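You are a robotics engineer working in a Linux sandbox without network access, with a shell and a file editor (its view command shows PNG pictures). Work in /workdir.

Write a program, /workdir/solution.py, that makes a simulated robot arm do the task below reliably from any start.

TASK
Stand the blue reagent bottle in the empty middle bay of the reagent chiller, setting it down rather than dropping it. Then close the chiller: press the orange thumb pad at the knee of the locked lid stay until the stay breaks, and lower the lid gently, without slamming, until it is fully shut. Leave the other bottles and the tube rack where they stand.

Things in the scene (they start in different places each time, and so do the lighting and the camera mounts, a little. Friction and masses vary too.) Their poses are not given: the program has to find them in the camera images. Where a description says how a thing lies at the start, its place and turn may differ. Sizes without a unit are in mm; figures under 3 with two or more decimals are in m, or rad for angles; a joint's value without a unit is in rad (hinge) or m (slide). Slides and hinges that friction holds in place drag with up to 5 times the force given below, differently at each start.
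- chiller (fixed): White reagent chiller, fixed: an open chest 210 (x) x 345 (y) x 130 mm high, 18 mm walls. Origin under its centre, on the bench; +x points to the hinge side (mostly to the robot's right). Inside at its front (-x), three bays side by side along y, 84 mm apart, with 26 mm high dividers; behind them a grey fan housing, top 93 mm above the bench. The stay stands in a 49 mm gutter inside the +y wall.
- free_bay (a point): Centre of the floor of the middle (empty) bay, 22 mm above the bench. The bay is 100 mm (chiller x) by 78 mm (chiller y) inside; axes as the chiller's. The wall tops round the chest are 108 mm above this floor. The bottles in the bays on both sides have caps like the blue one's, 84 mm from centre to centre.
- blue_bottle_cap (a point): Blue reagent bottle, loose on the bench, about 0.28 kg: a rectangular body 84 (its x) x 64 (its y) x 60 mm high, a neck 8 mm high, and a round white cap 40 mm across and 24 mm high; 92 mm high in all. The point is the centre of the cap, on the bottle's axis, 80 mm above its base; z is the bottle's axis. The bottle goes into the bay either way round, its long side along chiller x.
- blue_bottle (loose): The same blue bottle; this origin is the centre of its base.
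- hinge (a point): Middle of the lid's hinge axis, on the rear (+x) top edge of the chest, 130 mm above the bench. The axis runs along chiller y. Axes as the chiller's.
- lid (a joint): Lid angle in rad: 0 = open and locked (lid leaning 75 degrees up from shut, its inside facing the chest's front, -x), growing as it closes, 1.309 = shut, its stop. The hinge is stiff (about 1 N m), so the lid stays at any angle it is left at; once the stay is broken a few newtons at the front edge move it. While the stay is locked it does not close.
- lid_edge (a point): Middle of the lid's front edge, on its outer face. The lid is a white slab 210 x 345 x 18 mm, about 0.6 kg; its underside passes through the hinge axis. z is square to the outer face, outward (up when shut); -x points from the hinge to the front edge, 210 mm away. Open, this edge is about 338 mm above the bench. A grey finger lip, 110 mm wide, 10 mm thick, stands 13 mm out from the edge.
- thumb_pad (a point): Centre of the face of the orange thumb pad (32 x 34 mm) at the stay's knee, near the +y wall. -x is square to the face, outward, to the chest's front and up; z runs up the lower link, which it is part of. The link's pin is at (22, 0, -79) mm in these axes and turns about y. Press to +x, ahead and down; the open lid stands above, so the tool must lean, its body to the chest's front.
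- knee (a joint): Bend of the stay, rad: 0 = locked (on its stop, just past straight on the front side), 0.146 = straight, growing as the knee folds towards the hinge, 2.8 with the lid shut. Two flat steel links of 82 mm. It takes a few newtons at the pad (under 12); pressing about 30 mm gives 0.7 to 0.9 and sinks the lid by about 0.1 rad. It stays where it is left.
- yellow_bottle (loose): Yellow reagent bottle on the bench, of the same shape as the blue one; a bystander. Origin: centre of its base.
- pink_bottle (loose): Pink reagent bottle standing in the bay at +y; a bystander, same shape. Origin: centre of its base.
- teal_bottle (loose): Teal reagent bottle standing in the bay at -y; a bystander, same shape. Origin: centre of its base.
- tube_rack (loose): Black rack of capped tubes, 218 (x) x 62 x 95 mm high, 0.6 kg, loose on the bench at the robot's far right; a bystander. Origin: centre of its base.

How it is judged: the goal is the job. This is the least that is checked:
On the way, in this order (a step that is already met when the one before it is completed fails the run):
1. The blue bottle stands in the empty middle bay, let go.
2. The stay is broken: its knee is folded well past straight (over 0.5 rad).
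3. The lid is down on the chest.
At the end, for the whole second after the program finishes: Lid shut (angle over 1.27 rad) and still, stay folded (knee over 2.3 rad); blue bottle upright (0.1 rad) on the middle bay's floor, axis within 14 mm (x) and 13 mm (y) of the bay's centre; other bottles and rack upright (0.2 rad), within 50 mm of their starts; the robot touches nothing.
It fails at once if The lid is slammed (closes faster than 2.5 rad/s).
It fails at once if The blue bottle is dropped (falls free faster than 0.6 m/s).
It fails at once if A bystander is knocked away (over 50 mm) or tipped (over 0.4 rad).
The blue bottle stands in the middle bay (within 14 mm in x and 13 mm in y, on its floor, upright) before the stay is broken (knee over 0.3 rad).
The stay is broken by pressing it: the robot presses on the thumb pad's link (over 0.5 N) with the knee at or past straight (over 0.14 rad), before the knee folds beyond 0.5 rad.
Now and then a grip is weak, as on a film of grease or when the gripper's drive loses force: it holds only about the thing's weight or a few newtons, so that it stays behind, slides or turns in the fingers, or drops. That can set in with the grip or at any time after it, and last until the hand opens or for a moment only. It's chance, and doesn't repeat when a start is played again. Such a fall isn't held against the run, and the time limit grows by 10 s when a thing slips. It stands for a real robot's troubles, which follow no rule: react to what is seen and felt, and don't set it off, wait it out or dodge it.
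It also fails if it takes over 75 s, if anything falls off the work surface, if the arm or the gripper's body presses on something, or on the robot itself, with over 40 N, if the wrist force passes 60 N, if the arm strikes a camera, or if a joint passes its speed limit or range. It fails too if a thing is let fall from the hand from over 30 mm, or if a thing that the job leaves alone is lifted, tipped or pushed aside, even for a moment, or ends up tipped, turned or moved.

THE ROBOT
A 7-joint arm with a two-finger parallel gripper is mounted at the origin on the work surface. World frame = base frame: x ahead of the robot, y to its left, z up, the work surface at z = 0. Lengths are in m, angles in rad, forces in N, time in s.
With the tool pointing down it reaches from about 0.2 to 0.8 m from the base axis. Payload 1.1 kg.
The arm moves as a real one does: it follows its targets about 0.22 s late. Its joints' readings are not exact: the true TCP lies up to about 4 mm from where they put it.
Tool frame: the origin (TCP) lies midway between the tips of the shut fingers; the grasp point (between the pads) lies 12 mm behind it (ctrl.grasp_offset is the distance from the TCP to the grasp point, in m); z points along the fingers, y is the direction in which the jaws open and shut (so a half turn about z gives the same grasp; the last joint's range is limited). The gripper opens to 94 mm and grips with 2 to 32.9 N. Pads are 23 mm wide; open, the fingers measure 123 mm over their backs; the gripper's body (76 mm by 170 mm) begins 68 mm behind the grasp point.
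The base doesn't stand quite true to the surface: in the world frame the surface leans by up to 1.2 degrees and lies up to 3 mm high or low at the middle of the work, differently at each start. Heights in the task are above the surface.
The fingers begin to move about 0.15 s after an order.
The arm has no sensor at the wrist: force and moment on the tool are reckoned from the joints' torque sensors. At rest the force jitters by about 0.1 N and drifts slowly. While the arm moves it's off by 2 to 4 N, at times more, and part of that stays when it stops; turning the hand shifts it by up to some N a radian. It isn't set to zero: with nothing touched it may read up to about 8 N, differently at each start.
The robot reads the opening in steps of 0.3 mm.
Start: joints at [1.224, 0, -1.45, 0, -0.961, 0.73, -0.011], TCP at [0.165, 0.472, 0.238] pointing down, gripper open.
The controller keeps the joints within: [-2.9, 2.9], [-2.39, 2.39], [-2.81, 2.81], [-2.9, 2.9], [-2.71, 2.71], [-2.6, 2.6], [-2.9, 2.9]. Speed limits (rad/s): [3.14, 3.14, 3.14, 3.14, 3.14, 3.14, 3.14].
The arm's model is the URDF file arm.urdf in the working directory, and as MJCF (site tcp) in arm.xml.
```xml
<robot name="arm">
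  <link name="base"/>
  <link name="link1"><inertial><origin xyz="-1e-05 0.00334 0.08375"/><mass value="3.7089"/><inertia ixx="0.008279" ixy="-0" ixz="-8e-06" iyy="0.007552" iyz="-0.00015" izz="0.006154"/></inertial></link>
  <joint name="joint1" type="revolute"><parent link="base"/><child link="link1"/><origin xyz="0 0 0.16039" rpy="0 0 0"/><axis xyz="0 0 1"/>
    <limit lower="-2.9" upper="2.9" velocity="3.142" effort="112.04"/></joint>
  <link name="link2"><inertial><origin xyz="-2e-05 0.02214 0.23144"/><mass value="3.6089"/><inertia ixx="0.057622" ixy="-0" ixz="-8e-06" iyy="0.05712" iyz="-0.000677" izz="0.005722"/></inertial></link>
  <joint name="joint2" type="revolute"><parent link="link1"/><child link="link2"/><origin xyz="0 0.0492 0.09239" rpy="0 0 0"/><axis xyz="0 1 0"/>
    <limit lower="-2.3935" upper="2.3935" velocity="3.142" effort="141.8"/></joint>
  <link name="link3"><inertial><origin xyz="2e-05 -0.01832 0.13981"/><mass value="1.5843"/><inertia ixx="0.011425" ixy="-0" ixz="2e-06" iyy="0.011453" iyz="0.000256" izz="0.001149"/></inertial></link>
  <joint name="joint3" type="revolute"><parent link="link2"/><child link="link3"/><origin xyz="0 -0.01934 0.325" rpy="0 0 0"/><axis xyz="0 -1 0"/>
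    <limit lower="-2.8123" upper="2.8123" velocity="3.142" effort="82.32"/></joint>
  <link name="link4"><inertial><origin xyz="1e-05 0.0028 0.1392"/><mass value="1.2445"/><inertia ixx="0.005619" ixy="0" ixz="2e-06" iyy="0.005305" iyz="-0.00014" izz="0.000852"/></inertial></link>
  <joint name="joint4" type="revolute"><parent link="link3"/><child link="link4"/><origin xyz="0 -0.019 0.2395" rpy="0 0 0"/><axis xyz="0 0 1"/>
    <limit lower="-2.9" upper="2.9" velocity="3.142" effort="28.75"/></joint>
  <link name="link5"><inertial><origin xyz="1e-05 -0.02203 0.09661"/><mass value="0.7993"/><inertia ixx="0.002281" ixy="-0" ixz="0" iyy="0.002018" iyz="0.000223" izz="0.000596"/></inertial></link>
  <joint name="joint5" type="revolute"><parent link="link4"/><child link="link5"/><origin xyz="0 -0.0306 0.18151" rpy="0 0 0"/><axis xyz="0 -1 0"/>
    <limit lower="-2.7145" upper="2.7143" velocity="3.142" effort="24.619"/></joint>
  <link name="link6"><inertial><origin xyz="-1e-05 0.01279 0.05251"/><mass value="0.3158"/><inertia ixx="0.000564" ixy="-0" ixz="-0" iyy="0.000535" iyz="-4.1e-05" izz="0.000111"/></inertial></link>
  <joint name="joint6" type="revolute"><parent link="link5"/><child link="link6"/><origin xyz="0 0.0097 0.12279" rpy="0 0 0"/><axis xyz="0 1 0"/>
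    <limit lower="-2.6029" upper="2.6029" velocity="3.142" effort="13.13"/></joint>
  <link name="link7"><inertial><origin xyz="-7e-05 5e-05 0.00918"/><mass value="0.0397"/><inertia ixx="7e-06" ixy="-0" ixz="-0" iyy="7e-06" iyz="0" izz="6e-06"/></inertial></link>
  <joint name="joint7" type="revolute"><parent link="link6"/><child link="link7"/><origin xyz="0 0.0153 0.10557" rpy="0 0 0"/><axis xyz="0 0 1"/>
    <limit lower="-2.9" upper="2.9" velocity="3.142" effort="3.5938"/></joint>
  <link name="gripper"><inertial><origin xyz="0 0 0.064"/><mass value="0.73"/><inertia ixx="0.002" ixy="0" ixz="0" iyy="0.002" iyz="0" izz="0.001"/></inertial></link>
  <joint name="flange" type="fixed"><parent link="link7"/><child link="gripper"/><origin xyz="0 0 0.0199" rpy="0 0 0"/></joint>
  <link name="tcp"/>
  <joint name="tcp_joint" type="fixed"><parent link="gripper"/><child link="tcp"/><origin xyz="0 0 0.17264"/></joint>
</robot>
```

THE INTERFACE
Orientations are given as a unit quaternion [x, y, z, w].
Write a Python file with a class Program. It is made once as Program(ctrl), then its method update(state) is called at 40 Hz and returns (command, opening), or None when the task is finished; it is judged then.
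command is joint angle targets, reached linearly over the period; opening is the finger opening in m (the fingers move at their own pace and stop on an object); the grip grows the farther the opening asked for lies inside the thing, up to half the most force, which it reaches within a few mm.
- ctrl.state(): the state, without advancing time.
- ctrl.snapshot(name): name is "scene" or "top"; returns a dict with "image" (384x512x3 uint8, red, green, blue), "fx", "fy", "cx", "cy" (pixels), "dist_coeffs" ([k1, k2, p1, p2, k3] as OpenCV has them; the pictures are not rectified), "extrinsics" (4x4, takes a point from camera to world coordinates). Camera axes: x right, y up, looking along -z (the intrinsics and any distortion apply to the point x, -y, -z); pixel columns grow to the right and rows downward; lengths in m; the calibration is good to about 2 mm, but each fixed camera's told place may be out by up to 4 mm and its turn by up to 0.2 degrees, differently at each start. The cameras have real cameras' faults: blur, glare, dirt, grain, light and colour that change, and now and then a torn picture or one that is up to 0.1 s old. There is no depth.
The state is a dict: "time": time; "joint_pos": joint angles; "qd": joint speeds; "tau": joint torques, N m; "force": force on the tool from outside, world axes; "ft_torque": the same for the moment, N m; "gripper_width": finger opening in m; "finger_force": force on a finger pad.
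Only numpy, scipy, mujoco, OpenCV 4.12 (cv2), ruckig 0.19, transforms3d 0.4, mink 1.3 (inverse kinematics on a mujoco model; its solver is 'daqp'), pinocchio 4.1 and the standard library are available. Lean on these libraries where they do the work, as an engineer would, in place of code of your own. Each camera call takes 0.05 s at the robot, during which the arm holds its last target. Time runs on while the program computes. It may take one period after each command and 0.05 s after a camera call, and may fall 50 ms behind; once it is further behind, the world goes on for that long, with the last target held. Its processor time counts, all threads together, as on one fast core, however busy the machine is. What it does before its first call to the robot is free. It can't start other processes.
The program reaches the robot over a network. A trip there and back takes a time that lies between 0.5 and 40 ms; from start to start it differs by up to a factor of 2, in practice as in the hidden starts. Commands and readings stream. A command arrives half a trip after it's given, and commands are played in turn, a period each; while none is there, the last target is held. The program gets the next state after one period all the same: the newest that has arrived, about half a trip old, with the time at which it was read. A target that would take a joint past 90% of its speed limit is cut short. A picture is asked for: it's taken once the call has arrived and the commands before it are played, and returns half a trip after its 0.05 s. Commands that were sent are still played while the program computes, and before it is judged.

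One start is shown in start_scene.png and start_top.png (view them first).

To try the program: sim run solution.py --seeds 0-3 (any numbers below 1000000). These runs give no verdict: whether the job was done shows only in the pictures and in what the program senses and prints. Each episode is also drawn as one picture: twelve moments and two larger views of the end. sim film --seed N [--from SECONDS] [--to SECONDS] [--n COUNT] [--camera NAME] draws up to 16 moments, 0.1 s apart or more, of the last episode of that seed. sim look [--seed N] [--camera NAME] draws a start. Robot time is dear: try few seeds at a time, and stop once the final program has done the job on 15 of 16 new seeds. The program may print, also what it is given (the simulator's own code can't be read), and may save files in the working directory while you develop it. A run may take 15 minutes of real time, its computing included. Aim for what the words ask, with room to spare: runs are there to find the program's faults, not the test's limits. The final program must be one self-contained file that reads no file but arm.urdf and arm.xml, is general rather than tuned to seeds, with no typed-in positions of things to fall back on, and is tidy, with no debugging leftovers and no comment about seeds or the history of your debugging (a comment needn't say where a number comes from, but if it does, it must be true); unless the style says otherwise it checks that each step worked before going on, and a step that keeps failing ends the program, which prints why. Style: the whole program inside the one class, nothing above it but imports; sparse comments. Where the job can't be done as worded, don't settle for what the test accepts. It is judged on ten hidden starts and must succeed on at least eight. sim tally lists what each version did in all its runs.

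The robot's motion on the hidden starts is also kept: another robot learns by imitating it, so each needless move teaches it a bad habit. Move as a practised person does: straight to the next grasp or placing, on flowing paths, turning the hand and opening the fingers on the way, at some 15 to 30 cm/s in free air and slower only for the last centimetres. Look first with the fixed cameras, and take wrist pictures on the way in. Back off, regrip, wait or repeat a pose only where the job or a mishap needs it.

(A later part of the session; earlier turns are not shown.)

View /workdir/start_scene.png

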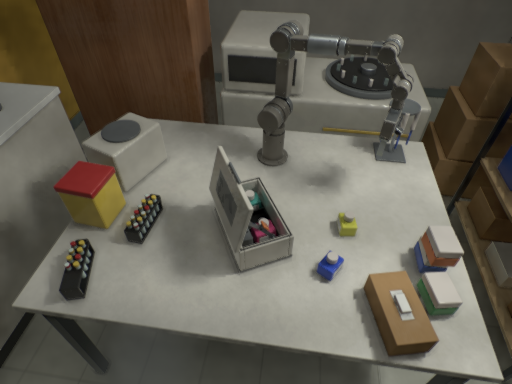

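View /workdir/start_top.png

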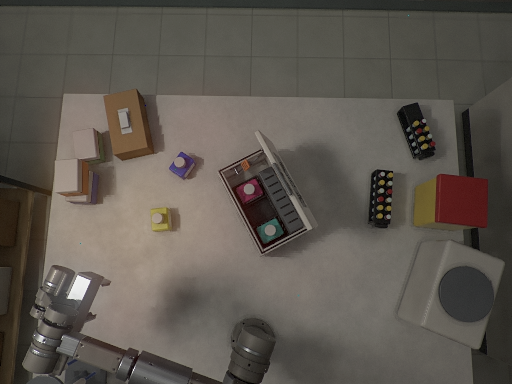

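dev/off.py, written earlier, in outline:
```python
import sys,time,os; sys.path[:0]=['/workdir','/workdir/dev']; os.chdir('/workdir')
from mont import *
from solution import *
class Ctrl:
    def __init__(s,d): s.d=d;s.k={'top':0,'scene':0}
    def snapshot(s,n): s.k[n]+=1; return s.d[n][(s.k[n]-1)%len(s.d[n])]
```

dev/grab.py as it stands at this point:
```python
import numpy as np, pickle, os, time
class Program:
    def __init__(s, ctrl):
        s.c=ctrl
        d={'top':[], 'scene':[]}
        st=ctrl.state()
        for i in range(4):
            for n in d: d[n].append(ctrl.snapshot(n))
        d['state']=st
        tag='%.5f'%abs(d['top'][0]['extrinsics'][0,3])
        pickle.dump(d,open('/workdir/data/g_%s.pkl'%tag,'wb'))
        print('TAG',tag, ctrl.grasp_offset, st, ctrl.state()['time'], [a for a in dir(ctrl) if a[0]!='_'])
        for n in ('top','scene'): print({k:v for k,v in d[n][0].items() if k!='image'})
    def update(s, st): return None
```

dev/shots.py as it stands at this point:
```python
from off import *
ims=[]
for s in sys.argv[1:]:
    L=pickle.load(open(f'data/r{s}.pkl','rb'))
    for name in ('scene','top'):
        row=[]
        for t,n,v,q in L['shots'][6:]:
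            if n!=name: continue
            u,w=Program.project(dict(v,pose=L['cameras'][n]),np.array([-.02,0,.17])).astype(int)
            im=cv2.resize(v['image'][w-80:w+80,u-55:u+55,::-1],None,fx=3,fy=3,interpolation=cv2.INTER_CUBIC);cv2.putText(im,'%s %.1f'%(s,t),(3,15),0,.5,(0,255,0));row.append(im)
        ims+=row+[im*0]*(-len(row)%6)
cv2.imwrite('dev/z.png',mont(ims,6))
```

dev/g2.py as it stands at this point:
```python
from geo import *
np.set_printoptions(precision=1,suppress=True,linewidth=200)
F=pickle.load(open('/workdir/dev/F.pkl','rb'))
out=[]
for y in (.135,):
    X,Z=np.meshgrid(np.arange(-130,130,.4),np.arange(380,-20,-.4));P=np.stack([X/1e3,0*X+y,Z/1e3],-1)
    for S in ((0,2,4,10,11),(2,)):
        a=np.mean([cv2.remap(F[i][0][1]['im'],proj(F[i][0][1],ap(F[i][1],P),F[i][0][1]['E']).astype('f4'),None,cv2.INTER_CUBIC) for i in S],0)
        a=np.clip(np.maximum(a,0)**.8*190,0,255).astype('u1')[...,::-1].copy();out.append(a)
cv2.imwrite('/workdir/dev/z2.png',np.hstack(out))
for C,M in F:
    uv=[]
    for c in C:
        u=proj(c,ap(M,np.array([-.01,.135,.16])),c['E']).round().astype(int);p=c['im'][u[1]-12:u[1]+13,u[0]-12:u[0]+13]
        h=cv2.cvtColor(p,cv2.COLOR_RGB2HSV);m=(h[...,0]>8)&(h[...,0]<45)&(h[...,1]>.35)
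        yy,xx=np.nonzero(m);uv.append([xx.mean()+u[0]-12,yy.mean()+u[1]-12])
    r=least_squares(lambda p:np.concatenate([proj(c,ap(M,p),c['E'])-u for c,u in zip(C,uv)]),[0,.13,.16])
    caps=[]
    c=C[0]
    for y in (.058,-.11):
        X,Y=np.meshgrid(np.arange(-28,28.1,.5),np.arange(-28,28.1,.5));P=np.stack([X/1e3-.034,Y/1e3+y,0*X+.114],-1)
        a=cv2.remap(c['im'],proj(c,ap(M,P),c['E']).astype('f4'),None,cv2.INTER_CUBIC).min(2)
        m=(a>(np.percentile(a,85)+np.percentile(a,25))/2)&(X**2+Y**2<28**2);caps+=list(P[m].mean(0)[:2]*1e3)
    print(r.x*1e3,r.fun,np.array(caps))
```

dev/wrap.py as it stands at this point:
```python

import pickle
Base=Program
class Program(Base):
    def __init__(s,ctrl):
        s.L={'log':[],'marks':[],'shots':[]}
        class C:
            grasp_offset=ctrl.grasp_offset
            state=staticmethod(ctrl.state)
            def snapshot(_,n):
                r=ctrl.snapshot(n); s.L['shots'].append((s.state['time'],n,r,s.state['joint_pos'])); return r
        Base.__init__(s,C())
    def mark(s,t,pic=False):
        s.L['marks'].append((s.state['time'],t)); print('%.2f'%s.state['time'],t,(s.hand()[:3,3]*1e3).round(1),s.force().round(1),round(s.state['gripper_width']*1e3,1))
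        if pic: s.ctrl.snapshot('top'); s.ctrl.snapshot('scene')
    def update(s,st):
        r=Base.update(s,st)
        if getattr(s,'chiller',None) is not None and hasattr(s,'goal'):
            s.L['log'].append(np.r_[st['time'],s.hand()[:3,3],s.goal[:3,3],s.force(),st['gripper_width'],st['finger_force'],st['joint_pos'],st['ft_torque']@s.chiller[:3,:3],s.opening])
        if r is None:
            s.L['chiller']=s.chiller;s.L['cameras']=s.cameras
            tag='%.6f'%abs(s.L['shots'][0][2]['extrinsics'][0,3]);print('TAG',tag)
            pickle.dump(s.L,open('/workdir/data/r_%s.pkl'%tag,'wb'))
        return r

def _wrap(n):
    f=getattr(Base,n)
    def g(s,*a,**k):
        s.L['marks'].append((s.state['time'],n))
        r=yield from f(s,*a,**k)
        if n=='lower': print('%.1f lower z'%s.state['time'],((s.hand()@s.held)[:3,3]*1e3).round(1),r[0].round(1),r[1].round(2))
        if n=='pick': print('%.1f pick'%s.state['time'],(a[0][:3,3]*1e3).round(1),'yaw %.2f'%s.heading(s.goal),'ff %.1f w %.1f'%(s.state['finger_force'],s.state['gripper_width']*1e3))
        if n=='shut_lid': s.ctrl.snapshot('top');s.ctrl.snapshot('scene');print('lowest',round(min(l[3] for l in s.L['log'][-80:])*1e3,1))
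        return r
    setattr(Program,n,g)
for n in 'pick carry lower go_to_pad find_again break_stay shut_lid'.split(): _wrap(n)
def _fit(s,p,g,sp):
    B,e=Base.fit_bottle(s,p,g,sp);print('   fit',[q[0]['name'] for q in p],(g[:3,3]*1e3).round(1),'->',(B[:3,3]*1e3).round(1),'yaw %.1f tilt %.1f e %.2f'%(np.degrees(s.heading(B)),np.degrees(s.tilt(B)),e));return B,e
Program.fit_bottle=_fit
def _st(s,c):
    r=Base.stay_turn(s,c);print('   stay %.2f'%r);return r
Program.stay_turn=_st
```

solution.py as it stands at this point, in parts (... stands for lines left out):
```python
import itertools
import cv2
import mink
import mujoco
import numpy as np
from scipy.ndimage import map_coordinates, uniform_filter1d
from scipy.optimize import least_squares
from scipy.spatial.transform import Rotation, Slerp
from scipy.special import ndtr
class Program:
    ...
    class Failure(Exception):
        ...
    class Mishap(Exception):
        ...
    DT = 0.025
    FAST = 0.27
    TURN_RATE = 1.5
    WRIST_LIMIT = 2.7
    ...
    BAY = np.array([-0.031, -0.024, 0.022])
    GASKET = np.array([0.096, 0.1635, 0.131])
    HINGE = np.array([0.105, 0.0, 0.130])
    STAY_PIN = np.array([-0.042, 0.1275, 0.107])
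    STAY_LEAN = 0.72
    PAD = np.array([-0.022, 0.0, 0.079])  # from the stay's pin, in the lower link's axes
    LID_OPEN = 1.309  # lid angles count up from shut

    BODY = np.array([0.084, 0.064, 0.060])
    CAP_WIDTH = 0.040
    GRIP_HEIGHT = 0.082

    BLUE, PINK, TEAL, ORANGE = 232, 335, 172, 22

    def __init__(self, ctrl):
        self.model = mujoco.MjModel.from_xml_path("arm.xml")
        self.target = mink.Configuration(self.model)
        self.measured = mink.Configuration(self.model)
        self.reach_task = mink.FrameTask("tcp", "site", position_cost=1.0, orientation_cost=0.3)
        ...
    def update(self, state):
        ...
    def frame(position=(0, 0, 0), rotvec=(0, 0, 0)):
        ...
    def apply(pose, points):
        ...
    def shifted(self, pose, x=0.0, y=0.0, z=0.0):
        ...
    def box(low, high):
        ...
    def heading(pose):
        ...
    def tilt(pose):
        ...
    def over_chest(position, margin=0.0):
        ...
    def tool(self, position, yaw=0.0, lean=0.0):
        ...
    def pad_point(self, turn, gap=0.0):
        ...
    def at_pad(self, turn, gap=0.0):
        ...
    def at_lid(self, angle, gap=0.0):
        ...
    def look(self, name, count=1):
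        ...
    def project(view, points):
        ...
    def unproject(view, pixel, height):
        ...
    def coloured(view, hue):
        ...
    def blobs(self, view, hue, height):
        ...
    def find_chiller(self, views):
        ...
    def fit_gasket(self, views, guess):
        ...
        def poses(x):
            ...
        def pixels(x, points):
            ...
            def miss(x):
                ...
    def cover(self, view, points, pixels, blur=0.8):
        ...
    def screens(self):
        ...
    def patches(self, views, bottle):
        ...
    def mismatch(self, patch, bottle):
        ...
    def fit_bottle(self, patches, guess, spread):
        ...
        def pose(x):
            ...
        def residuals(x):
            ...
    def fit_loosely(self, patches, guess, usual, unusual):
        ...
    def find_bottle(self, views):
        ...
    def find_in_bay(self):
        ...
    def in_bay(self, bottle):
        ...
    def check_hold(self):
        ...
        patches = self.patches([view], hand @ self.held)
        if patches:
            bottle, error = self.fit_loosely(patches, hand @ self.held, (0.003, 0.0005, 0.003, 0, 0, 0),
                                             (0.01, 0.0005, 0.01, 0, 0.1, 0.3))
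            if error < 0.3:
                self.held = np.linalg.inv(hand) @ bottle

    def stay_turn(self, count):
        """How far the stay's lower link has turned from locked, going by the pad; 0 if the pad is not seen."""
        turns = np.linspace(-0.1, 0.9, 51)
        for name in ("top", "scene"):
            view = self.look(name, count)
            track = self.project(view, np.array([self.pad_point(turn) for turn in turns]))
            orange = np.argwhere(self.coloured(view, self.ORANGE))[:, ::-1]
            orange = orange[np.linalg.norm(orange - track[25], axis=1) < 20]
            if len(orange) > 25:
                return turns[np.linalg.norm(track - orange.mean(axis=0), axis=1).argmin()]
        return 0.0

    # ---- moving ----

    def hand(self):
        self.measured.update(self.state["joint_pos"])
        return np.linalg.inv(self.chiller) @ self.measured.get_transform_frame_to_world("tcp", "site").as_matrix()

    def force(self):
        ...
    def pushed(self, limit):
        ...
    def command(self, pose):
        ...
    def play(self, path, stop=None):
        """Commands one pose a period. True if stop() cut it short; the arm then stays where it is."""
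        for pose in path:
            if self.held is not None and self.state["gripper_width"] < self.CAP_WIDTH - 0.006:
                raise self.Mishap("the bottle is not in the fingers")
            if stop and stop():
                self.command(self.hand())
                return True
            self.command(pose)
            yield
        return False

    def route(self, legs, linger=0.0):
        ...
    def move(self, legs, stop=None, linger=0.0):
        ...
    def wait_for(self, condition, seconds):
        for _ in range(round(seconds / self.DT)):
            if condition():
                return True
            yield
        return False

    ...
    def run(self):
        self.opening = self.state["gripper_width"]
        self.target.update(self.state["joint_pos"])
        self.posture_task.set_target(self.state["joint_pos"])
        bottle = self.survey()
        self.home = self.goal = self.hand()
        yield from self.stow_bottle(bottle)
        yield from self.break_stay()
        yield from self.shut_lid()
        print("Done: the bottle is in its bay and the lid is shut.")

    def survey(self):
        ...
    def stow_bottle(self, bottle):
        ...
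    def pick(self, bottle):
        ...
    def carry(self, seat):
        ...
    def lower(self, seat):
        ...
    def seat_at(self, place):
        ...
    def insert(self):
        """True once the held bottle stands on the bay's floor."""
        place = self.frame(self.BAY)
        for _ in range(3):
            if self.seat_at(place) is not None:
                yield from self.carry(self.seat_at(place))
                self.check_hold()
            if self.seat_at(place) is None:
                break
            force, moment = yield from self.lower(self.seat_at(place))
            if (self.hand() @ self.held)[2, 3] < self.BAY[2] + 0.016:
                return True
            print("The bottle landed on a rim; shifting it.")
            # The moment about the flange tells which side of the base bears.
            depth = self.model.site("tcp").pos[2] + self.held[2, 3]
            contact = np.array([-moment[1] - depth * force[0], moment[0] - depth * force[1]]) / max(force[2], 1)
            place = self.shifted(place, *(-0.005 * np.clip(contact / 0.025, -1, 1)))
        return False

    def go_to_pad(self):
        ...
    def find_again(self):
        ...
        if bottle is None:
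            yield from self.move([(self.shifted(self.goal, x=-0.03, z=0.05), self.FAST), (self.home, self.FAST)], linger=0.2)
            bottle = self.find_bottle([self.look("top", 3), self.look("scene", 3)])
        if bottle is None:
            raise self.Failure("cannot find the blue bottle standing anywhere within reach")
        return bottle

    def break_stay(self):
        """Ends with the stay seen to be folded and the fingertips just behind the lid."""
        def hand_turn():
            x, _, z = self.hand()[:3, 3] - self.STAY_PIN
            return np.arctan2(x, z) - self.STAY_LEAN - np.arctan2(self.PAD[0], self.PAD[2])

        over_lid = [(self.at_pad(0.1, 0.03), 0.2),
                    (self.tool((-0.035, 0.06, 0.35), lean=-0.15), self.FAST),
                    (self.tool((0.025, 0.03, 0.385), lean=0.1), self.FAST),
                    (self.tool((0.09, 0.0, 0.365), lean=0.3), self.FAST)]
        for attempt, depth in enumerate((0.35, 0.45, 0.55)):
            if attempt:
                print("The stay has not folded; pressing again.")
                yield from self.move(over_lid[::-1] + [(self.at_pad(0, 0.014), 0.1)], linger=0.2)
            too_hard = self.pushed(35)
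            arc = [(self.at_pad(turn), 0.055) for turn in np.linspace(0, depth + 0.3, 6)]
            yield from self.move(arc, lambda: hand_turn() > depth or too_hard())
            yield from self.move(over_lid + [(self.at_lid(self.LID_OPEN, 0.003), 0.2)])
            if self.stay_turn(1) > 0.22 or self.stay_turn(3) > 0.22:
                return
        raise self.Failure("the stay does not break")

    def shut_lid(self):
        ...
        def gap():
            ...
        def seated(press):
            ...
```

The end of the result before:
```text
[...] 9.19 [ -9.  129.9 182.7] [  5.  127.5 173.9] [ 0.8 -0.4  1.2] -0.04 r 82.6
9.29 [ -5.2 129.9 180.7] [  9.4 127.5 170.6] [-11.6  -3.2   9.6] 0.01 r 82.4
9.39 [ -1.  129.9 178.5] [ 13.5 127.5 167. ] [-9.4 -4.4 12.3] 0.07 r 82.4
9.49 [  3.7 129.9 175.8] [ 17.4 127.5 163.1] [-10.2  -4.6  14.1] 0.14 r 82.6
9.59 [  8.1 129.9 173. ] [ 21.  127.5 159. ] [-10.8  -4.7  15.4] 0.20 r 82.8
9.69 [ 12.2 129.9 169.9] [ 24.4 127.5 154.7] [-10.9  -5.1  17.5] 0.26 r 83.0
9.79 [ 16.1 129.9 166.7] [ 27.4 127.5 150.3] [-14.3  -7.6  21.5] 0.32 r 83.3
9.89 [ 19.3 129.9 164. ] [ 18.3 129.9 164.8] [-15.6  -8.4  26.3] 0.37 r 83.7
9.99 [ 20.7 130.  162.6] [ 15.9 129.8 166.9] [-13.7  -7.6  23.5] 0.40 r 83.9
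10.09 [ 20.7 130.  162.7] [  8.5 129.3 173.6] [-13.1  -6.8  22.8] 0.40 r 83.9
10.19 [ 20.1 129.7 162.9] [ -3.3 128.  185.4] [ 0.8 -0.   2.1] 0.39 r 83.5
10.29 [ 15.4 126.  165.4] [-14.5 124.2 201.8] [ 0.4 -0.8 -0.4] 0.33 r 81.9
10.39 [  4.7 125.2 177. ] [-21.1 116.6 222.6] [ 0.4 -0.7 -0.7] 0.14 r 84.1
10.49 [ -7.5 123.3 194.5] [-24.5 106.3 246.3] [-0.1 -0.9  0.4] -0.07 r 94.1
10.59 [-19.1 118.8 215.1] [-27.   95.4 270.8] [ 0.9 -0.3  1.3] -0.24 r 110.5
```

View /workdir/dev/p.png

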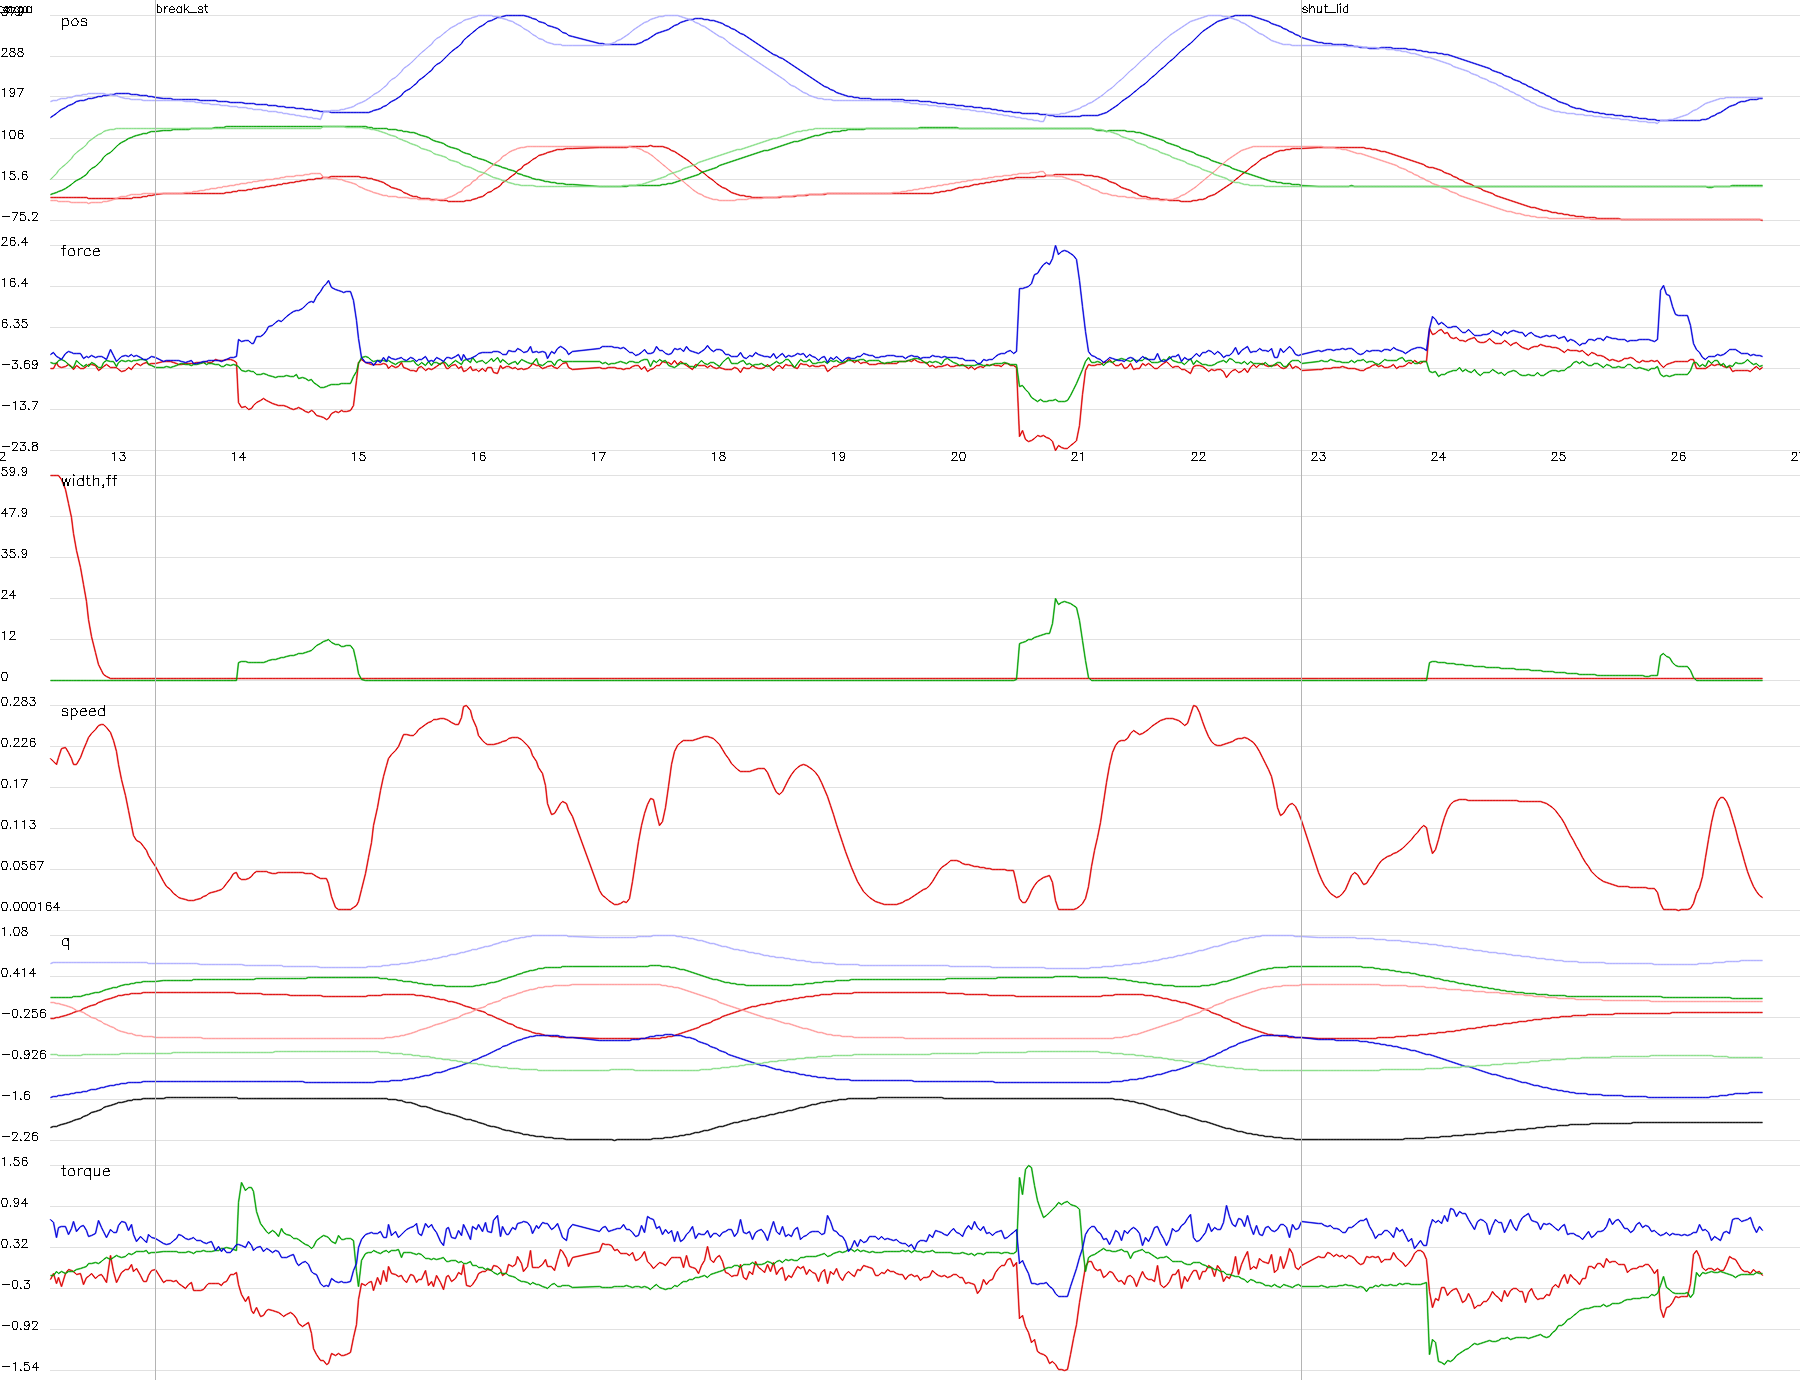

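```bash
cd /workdir; cat > dev/t3.py <<'E'
from off import *
ims=[]
for s in sys.argv[1:]:
    L=pickle.load(open(f'data/r{s}.pkl','rb'));t1=[t for t,n in L['marks'] if n=='break_stay'][0]
    for t,n,v,q in [L['shots'][0]]+[x for x in L['shots'] if x[0]>t1+.1][:1]:
        p=Program(Ctrl({n:[v]}));p.cameras=L['cameras'];V=p.look(n)
        tr=p.project(V,np.array([p.pad_point(a) for a in (0,.2,.4,.6)]));u,w=tr[1].astype(int)
        im=cv2.resize(v['image'][w-20:w+20,u-20:u+20,::-1],None,fx=7,fy=7,interpolation=cv2.INTER_CUBIC)
        m=cv2.resize(p.coloured(V,22)[w-20:w+20,u-20:u+20].astype('u1'),None,fx=7,fy=7,interpolation=0);cv2.drawContours(im,cv2.findContours(m,1,1)[0],-1,(255,0,0))
        for c in tr: cv2.circle(im,tuple(((c-(u-20,w-20)+.5)*7).astype(int)),2,(0,255,0),-1)
        cv2.putText(im,'%s %.2f %d'%(s,p.stay_turn(1),m.sum()/49),(3,15),0,.5,(0,255,0));ims.append(im)
cv2.imwrite('dev/z.png',mont(ims,6))
E
python dev/t3.py 23 24 20 21 22 2 3 4 5
```

View /workdir/dev/z.png

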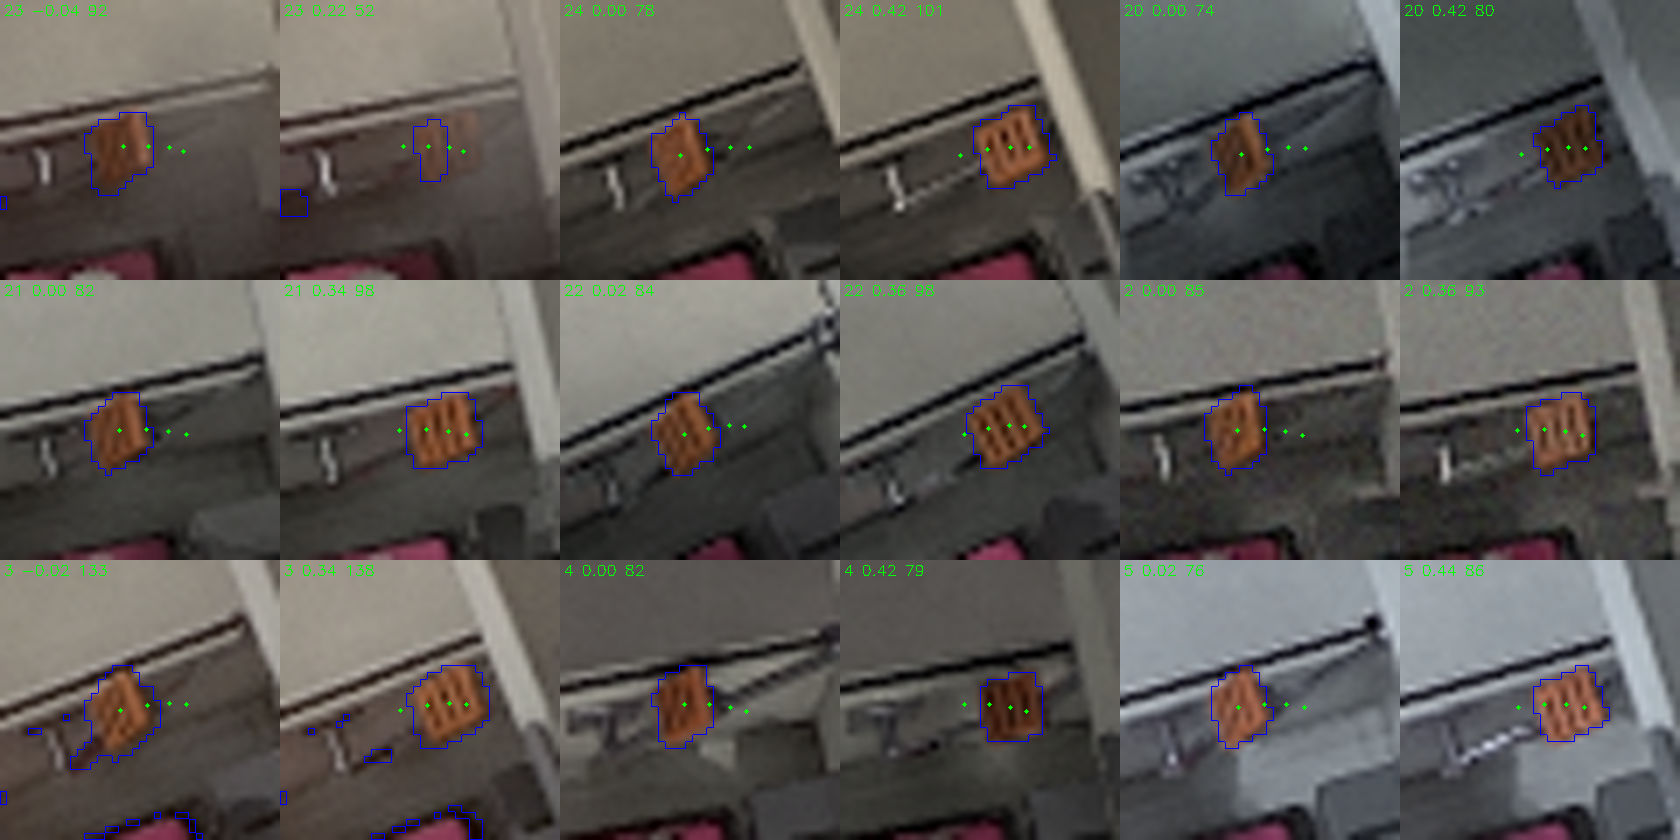

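```bash
cd /workdir; python - <<'E'
s=open('solution.py').read()
a=s.index("    def stay_turn");b=s.index("    # ---- moving")
s=s[:a]+'''    def stay_turn(self, name):
        """How far the stay's lower link has turned from locked, going by the pad; 0 if the pad is not seen."""
        view = self.look(name)
        turns = np.linspace(-0.1, 0.8, 46)
        u, v = self.project(view, np.array([self.pad_point(turn) for turn in turns])).T
        red, green, blue = cv2.GaussianBlur(view["image"], (0, 0), 1.0).transpose(2, 0, 1)
        orange = cv2.GaussianBlur(np.maximum(np.minimum(red - green, green - blue), 0), (0, 0), 2.0)
        track = map_coordinates(orange, [v, u], order=1)
        return turns[track.argmax()] if np.ptp(track) > 0.015 else 0.0

'''+s[b:]
s=s.replace('''if self.stay_turn(1) > 0.22 or self.stay_turn(3) > 0.22:''','''if any(self.stay_turn(name) > 0.22 for name in ("top", "scene", "top")):''')
s=s.replace("BLUE, PINK, TEAL, ORANGE = 232, 335, 172, 22","BLUE, PINK, TEAL = 232, 335, 172").replace("(0.35, 0.45, 0.55)","(0.32, 0.42, 0.52)")
a=s.index("            # The moment about the flange");b=s.index("        return False\n\n    def go_to_pad")
s=s[:a]+'''            # The picture settles x; the moment about the flange tells which divider is in the way.
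            depth = self.model.site("tcp").pos[2] + self.held[2, 3]
            place = self.shifted(place, y=-0.006 * np.sign(moment[0] - depth * force[1]))
'''+s[b:]
s=s.replace("landed on a rim","landed on a divider")
open('solution.py','w').write(s)
E
sed -i "s/p.stay_turn(1)/p.stay_turn('top')/" dev/t3.py; sed -i "s/'   stay %.2f'%r/'   stay %s %.2f'%(c,r)/" dev/wrap.py
sed -i 's/range(4)/range(3)/' dev/grab.py; sim run dev/grab.py --seeds 100-139 > dev/grab.log
awk '/^seed/{s=$2;sub(":","",s)} /TAG/{print "mv data/g_"$2".pkl data/s"s".pkl"}' dev/grab.log | sh
cat > dev/t4.py <<'E'
from off import *
class P(Program):
    def fit_gasket(s,*a): r=Program.fit_gasket(s,*a);s.sup=r[2];return r
    def fit_bottle(s,*a): r=Program.fit_bottle(s,*a);s.E.append((len(a[0]),round(float(r[1]),2)));return r
ims=[];im2=[]
for i in list(range(12))+list(range(100,140)):
    d=load(i);p=P(Ctrl(d));p.state=d['state'];p.E=[];p.sup=np.zeros(2);t=time.process_time()
    try: B=p.survey()
    except Exception as e: print(i,'FAIL',e,p.sup,p.E);im2.append(d['top'][0]['image'][...,::-1]);continue
    print(i,p.chiller[:3,3]*1e3,'%.0f'%np.degrees(p.heading(p.chiller)),p.sup*100,B[:3,3]*1e3,p.E,'tilt %.2f'%p.tilt(B),'pad %.2f %.2f'%(p.stay_turn('top'),p.stay_turn('scene')),'%.2f'%(time.process_time()-t))
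    if i>=100: ims.append(overlay(p,p.look('top',3),B,4))
cv2.imwrite('dev/z2.png',mont(ims,8))
if im2:cv2.imwrite('dev/z3.png',mont(im2,3))
E
python dev/t4.py; python dev/t3.py 23 24 20 21 22 2 3 4 5
```

View /workdir/dev/z2.png

View /workdir/dev/z.png

```text
0 [ 503.2 -120.     2.6] -80 [100. 100.] [-470.8   99.     2.7] [(2, 0.06), (2, 0.06)] tilt 0.00 pad 0.02 0.04 0.28
1 [567.9  31.5  -2.5] -58 [100.   80.6] [-257.9  140.4    2.1] [(2, 0.05), (2, 0.05)] tilt 0.00 pad 0.02 0.02 0.32
2 [532.7 -89.5   1.4] -78 [100. 100.] [-484.   109.7    0.6] [(2, 0.1), (2, 0.1)] tilt 0.00 pad 0.04 0.02 0.25
3 [554.9 -19.1  -0.8] -67 [100.   88.9] [-294.7   63.5    0.3] [(2, 0.07), (2, 0.07)] tilt 0.00 pad 0.02 0.00 0.23
4 [ 557.5 -155.7    0.9] -78 [100.   79.2] [-507.5  -79.     1.3] [(2, 0.05), (2, 0.05)] tilt 0.00 pad 0.02 0.02 0.27
5 [557.4 -70.8  -1.7] -74 [100.   98.6] [-429.9   34.2    2.6] [(2, 0.06), (2, 0.06)] tilt 0.00 pad 0.02 0.00 0.26
6 [523.1 -15.7   0.9] -72 [100.   93.1] [-300.   136.5   -0.4] [(2, 0.05), (2, 0.05)] tilt 0.00 pad 0.04 0.02 0.24
7 [474.1 -73.6   0.8] -75 [100.   95.8] [-371.    65.6    3.1] [(2, 0.04), (2, 0.04)] tilt 0.00 pad 0.02 0.04 0.24
8 [584.4  53.5  -0.3] -62 [100.   80.6] [-226.9 -119.1    1.4] [(2, 0.05), (2, 0.05)] tilt 0.00 pad 0.04 0.02 0.31
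9 [561.2 -41.8  -1.7] -62 [100.   86.1] [-325.1   87.7    0.9] [(2, 0.06), (2, 0.06)] tilt 0.00 pad 0.02 0.02 0.33
10 [ 483.9 -209.    -2.3] -77 [100.   95.8] [-432.9  114.7    0.9] [(2, 0.04), (2, 0.04)] tilt 0.00 pad 0.00 0.02 0.30
11 [ 441.7 -128.    -2.2] -79 [100.   87.5] [-419.3   -2.5   -1.2] [(2, 0.03), (2, 0.03)] tilt 0.00 pad 0.04 0.02 0.33
100 [504.1 -43.7  -0.8] -79 [100. 100.] [-400.4  -65.6    0.3] [(2, 0.07), (2, 0.07)] tilt 0.00 pad 0.00 0.02 0.30
101 [ 559.9 -101.9   -0.7] -67 [100.   97.2] [-307.3  100.9    1.1] [(2, 0.04), (2, 0.04)] tilt 0.00 pad 0.04 0.02 0.28
102 [472.3  -2.8   0.7] -73 [100.   88.9] [-309.8   80.8    1.6] [(2, 0.04), (2, 0.04)] tilt 0.00 pad 0.06 0.02 0.25
103 [ 471.6 -130.1   -4.2] -61 [100.   88.9] [-389.9  209.6    2.7] [(2, 0.12), (2, 0.12)] tilt 0.00 pad 0.02 0.02 0.23
104 [548.5 -58.   -3.4] -77 [100. 100.] [-294.8   71.2    1.9] [(2, 0.04), (2, 0.04)] tilt 0.00 pad 0.02 0.02 0.24
105 [551.8   4.9   1.8] -69 [100.   90.3] [-320.   127.3    1.4] [(2, 0.05), (2, 0.05)] tilt 0.00 pad 0.02 0.00 0.24
106 [524.9 -29.3   0. ] -70 [100.   91.7] [-398.1  197.4    2.9] [(2, 0.05), (2, 0.05)] tilt 0.00 pad 0.02 0.02 0.24
107 [ 462.8 -202.3   -1.5] -63 [100.   90.3] [-359.6  164.7    0.1] [(2, 0.03), (2, 0.03)] tilt 0.00 pad 0.00 0.02 0.27
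108 [ 473.3 -141.6    1. ] -72 [100.   93.1] [-320.4  294.7    0.3] [(2, 0.04), (2, 0.04)] tilt 0.00 pad 0.08 0.04 0.26
109 [ 541.7 -149.9    3.9] -73 [100.   98.6] [-373.4  185.2   -0.7] [(2, 0.04), (2, 0.04)] tilt 0.00 pad 0.04 0.00 0.28
110 [453.4 -12.5   2.3] -69 [100.   69.4] [-230.4  181.5    2.1] [(2, 0.05), (2, 0.05)] tilt 0.00 pad 0.02 0.02 0.26
111 [ 582.  -202.     0.9] -65 [100.   94.4] [-552.   242.3    1.3] [(2, 0.04), (2, 0.04)] tilt 0.00 pad 0.00 0.02 0.26
112 [ 491.9 -162.6   -0.1] -80 [100.   94.4] [-499.6  190.9   -0.5] [(2, 0.04), (2, 0.04)] tilt 0.00 pad 0.02 0.04 0.38
113 [ 586.7 -117.     0.9] -66 [100.   98.6] [-330.8  116.6    1.7] [(2, 0.04), (2, 0.04)] tilt 0.00 pad 0.00 0.00 0.30
114 [ 546.4 -245.8    1.1] -64 [100.   97.2] [-397.5  313.5    0.4] [(2, 0.05), (2, 0.05)] tilt 0.00 pad 0.00 0.02 0.32
115 [468.2 -32.   -1.7] -61 [100.   83.3] [-190.7  187.3    0.5] [(2, 0.05), (2, 0.05)] tilt 0.00 pad 0.00 0.04 0.34
116 [519.5  58.1  -0.1] -59 [100.   76.4] [-236.1  220.5    1.4] [(2, 0.04), (2, 0.04)] tilt 0.00 pad 0.00 0.02 0.31
117 [509.2 -73.   -0.3] -72 [100.   91.7] [-282.9  248.9    1.3] [(2, 0.05), (2, 0.05)] tilt 0.00 pad 0.06 0.04 0.29
118 [543.4  43.4   0.7] -75 [100.   97.2] [-217.3    0.1    2.8] [(2, 0.06), (2, 0.06)] tilt 0.00 pad 0.00 0.00 0.24
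119 [ 587.7 -100.4   -0.2] -77 [100. 100.] [-394.3 -154.     1.5] [(2, 0.03), (2, 0.03)] tilt 0.00 pad 0.02 0.02 0.24
120 FAIL cannot find the chiller [0. 0.] []
121 [552.4 -38.5  -0.5] -67 [100.   93.1] [-237.3  181.5    0.3] [(2, 0.04), (2, 0.04)] tilt 0.00 pad 0.06 0.02 0.28
122 [515.1 -99.7  -1.3] -76 [100. 100.] [-362.1  124.5   -0.6] [(2, 0.04), (2, 0.04)] tilt 0.00 pad 0.04 0.04 0.32
123 [486.4 -54.1   3.4] -76 [100.   91.7] [-432.   117.4    0.5] [(2, 0.04), (2, 0.04)] tilt 0.00 pad 0.00 0.00 0.25
124 [564.3 -82.   -0.5] -63 [100.   91.7] [-262.7  215.6    3.1] [(2, 0.06), (2, 0.06)] tilt 0.00 pad 0.06 0.00 0.25
125 [559.2 -38.8   0.4] -76 [100. 100.] [-463.3   11.5    0.3] [(2, 0.05), (2, 0.05)] tilt 0.00 pad 0.02 0.02 0.22
126 [545.3 -87.8  -1.1] -58 [100.   86.1] [-264.1  284.6   -0.8] [(2, 0.03), (2, 0.03)] tilt 0.00 pad 0.04 0.02 0.23
127 [578.7 -46.3   2. ] -59 [100.   84.7] [-307.1   -8.9    1.1] [(2, 0.03), (2, 0.03)] tilt 0.00 pad 0.02 0.02 0.25
128 [ 476.9 -118.1   -0.9] -71 [100.   91.7] [-441.8  264.7    1. ] [(2, 0.09), (2, 0.09)] tilt 0.00 pad 0.02 0.04 0.25
129 [ 469.8 -232.5    0.4] -60 [100.   83.3] [-410.6  296.5    0.4] [(2, 0.04), (2, 0.04)] tilt 0.00 pad 0.04 0.02 0.24
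130 [ 477.1 -147.4    0.6] -71 [100.   95.8] [-506.5  214.     3. ] [(2, 0.06), (2, 0.06)] tilt 0.00 pad 0.00 0.02 0.23
131 [584.5 -27.1  -2.8] -77 [98.6 97.2] [-225.6   -3.9    1.8] [(2, 0.03), (2, 0.03)] tilt 0.00 pad 0.04 0.02 0.26
132 [505.4 -76.7   0.8] -60 [100.   86.1] [-511.7  128.1    0.2] [(2, 0.05), (2, 0.05)] tilt 0.00 pad 0.00 0.00 0.35
133 [ 542.7 -149.    -1.3] -67 [100.   95.8] [-461.5  205.2   -1.1] [(2, 0.06), (2, 0.06)] tilt 0.00 pad 0.02 0.00 0.32
134 [ 468.2 -128.5   -2.9] -62 [100.   86.1] [-453.8  209.4    3.8] [(2, 0.05), (2, 0.05)] tilt 0.00 pad 0.06 0.02 0.30
135 [ 568.7 -213.4    1.9] -57 [100.   90.3] [-603.3  200.8    0.2] [(2, 0.06), (2, 0.06)] tilt 0.00 pad 0.00 0.02 0.31
136 [ 486.5 -119.9   -1.3] -72 [100.   94.4] [-451.   108.4    1.3] [(2, 0.05), (2, 0.05)] tilt 0.00 pad 0.02 0.02 0.31
137 [ 501.9 -178.7   -0.1] -66 [100.   94.4] [-494.7   77.1    0.6] [(2, 0.03), (2, 0.03)] tilt 0.00 pad 0.04 0.02 0.27
138 [552.3  30.   -3.8] -59 [100.   79.2] [-235.1   84.2    1.4] [(2, 0.04), (2, 0.04)] tilt 0.00 pad 0.02 0.02 0.28
139 [479.5   1.1   2.5] -78 [100.   94.4] [-393.   -63.9    2.4] [(2, 0.04), (2, 0.04)] tilt 0.00 pad 0.04 0.06 0.26
```

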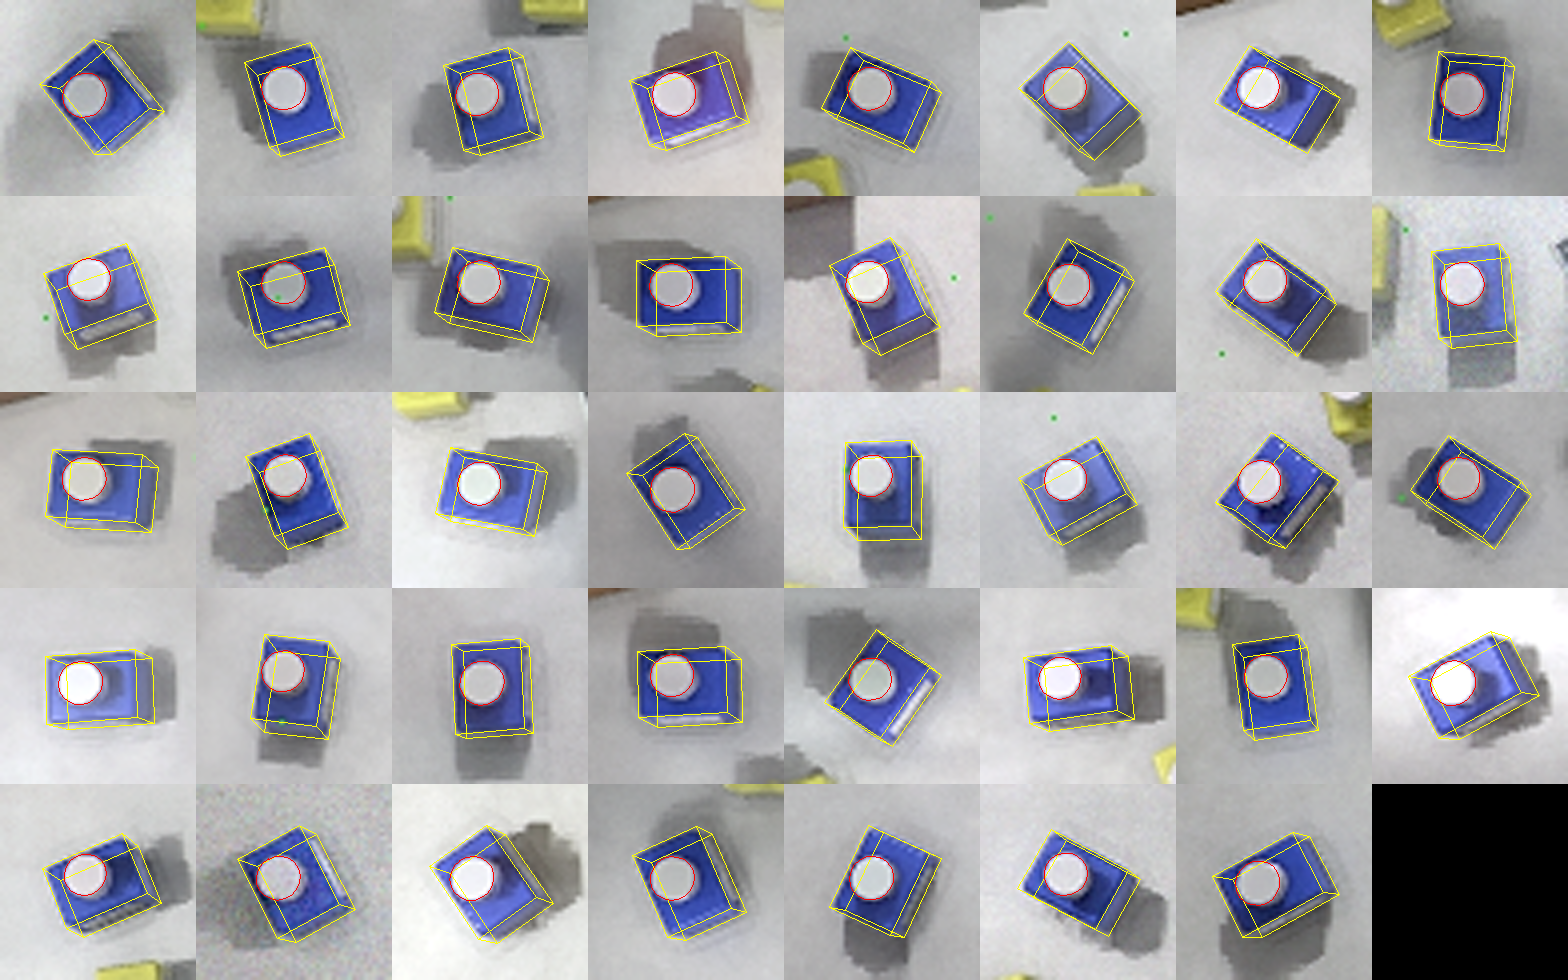

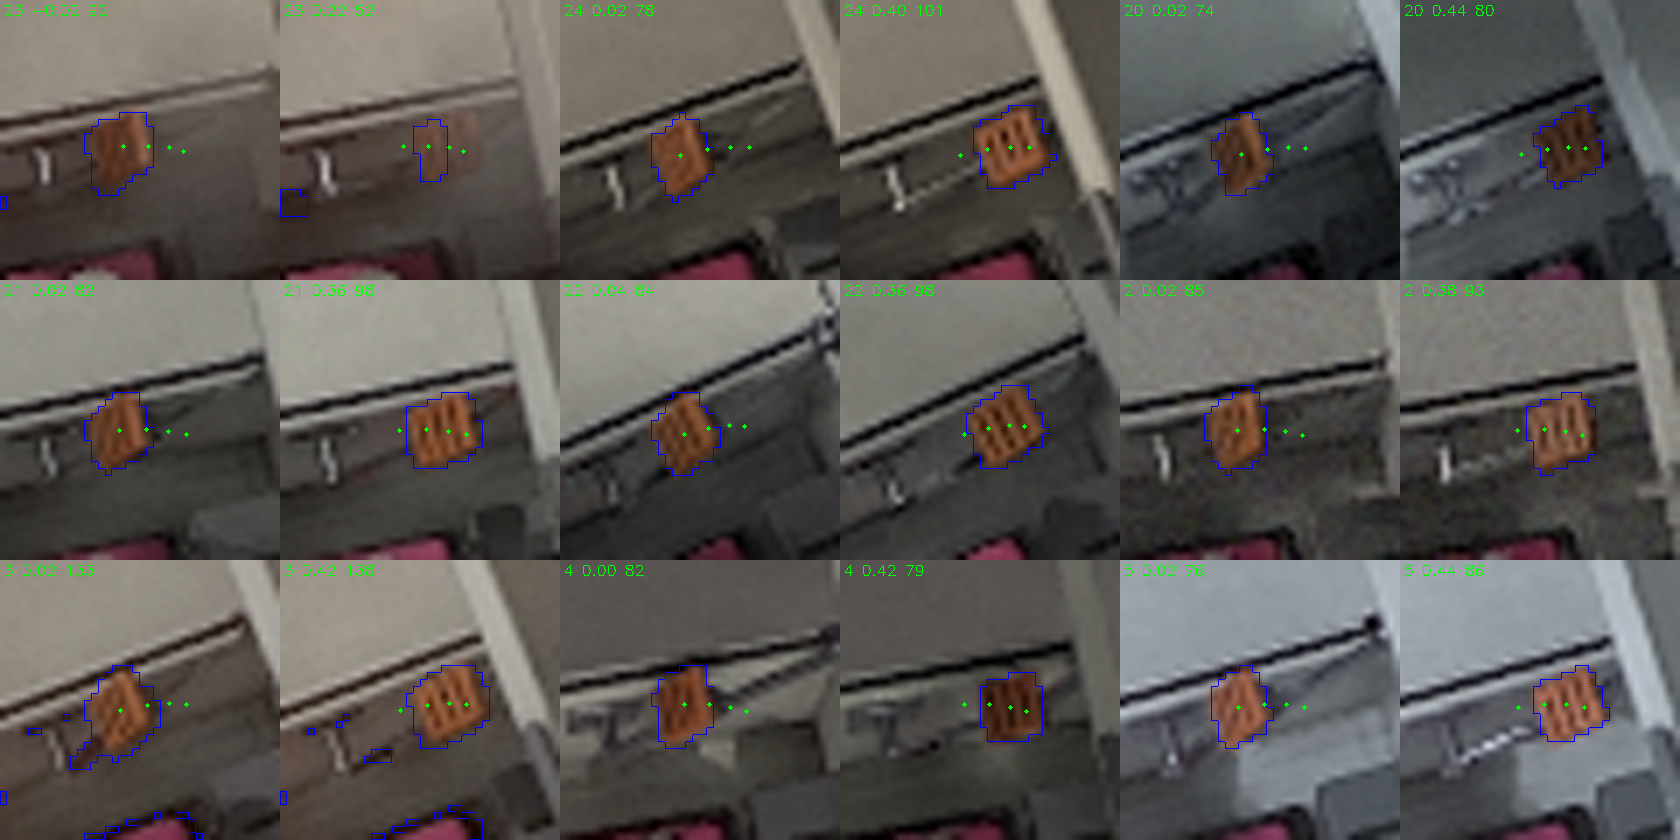

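```bash
cd /workdir; python - <<'E'
import sys;sys.path.insert(0,'dev')
from off import *
d=load(120);p=Program(Ctrl(d));V=[p.look('top',3),p.look('scene',3)]
print(np.array(p.blobs(V[0],335,.08))*1e3,np.array(p.blobs(V[0],172,.08))*1e3)
a=d['top'][0]['image'][...,::-1];m=np.dstack([p.coloured(V[0],h) for h in (232,172,335)]).astype('u1')*255
cv2.imwrite('dev/z.png',cv2.resize(np.hstack([a,m,d['scene'][0]['image'][...,::-1]]),None,fx=1.25,fy=1.25))
E
```

View /workdir/dev/z.png

```text
[[ 513.7 -119.2   80. ]] []
```

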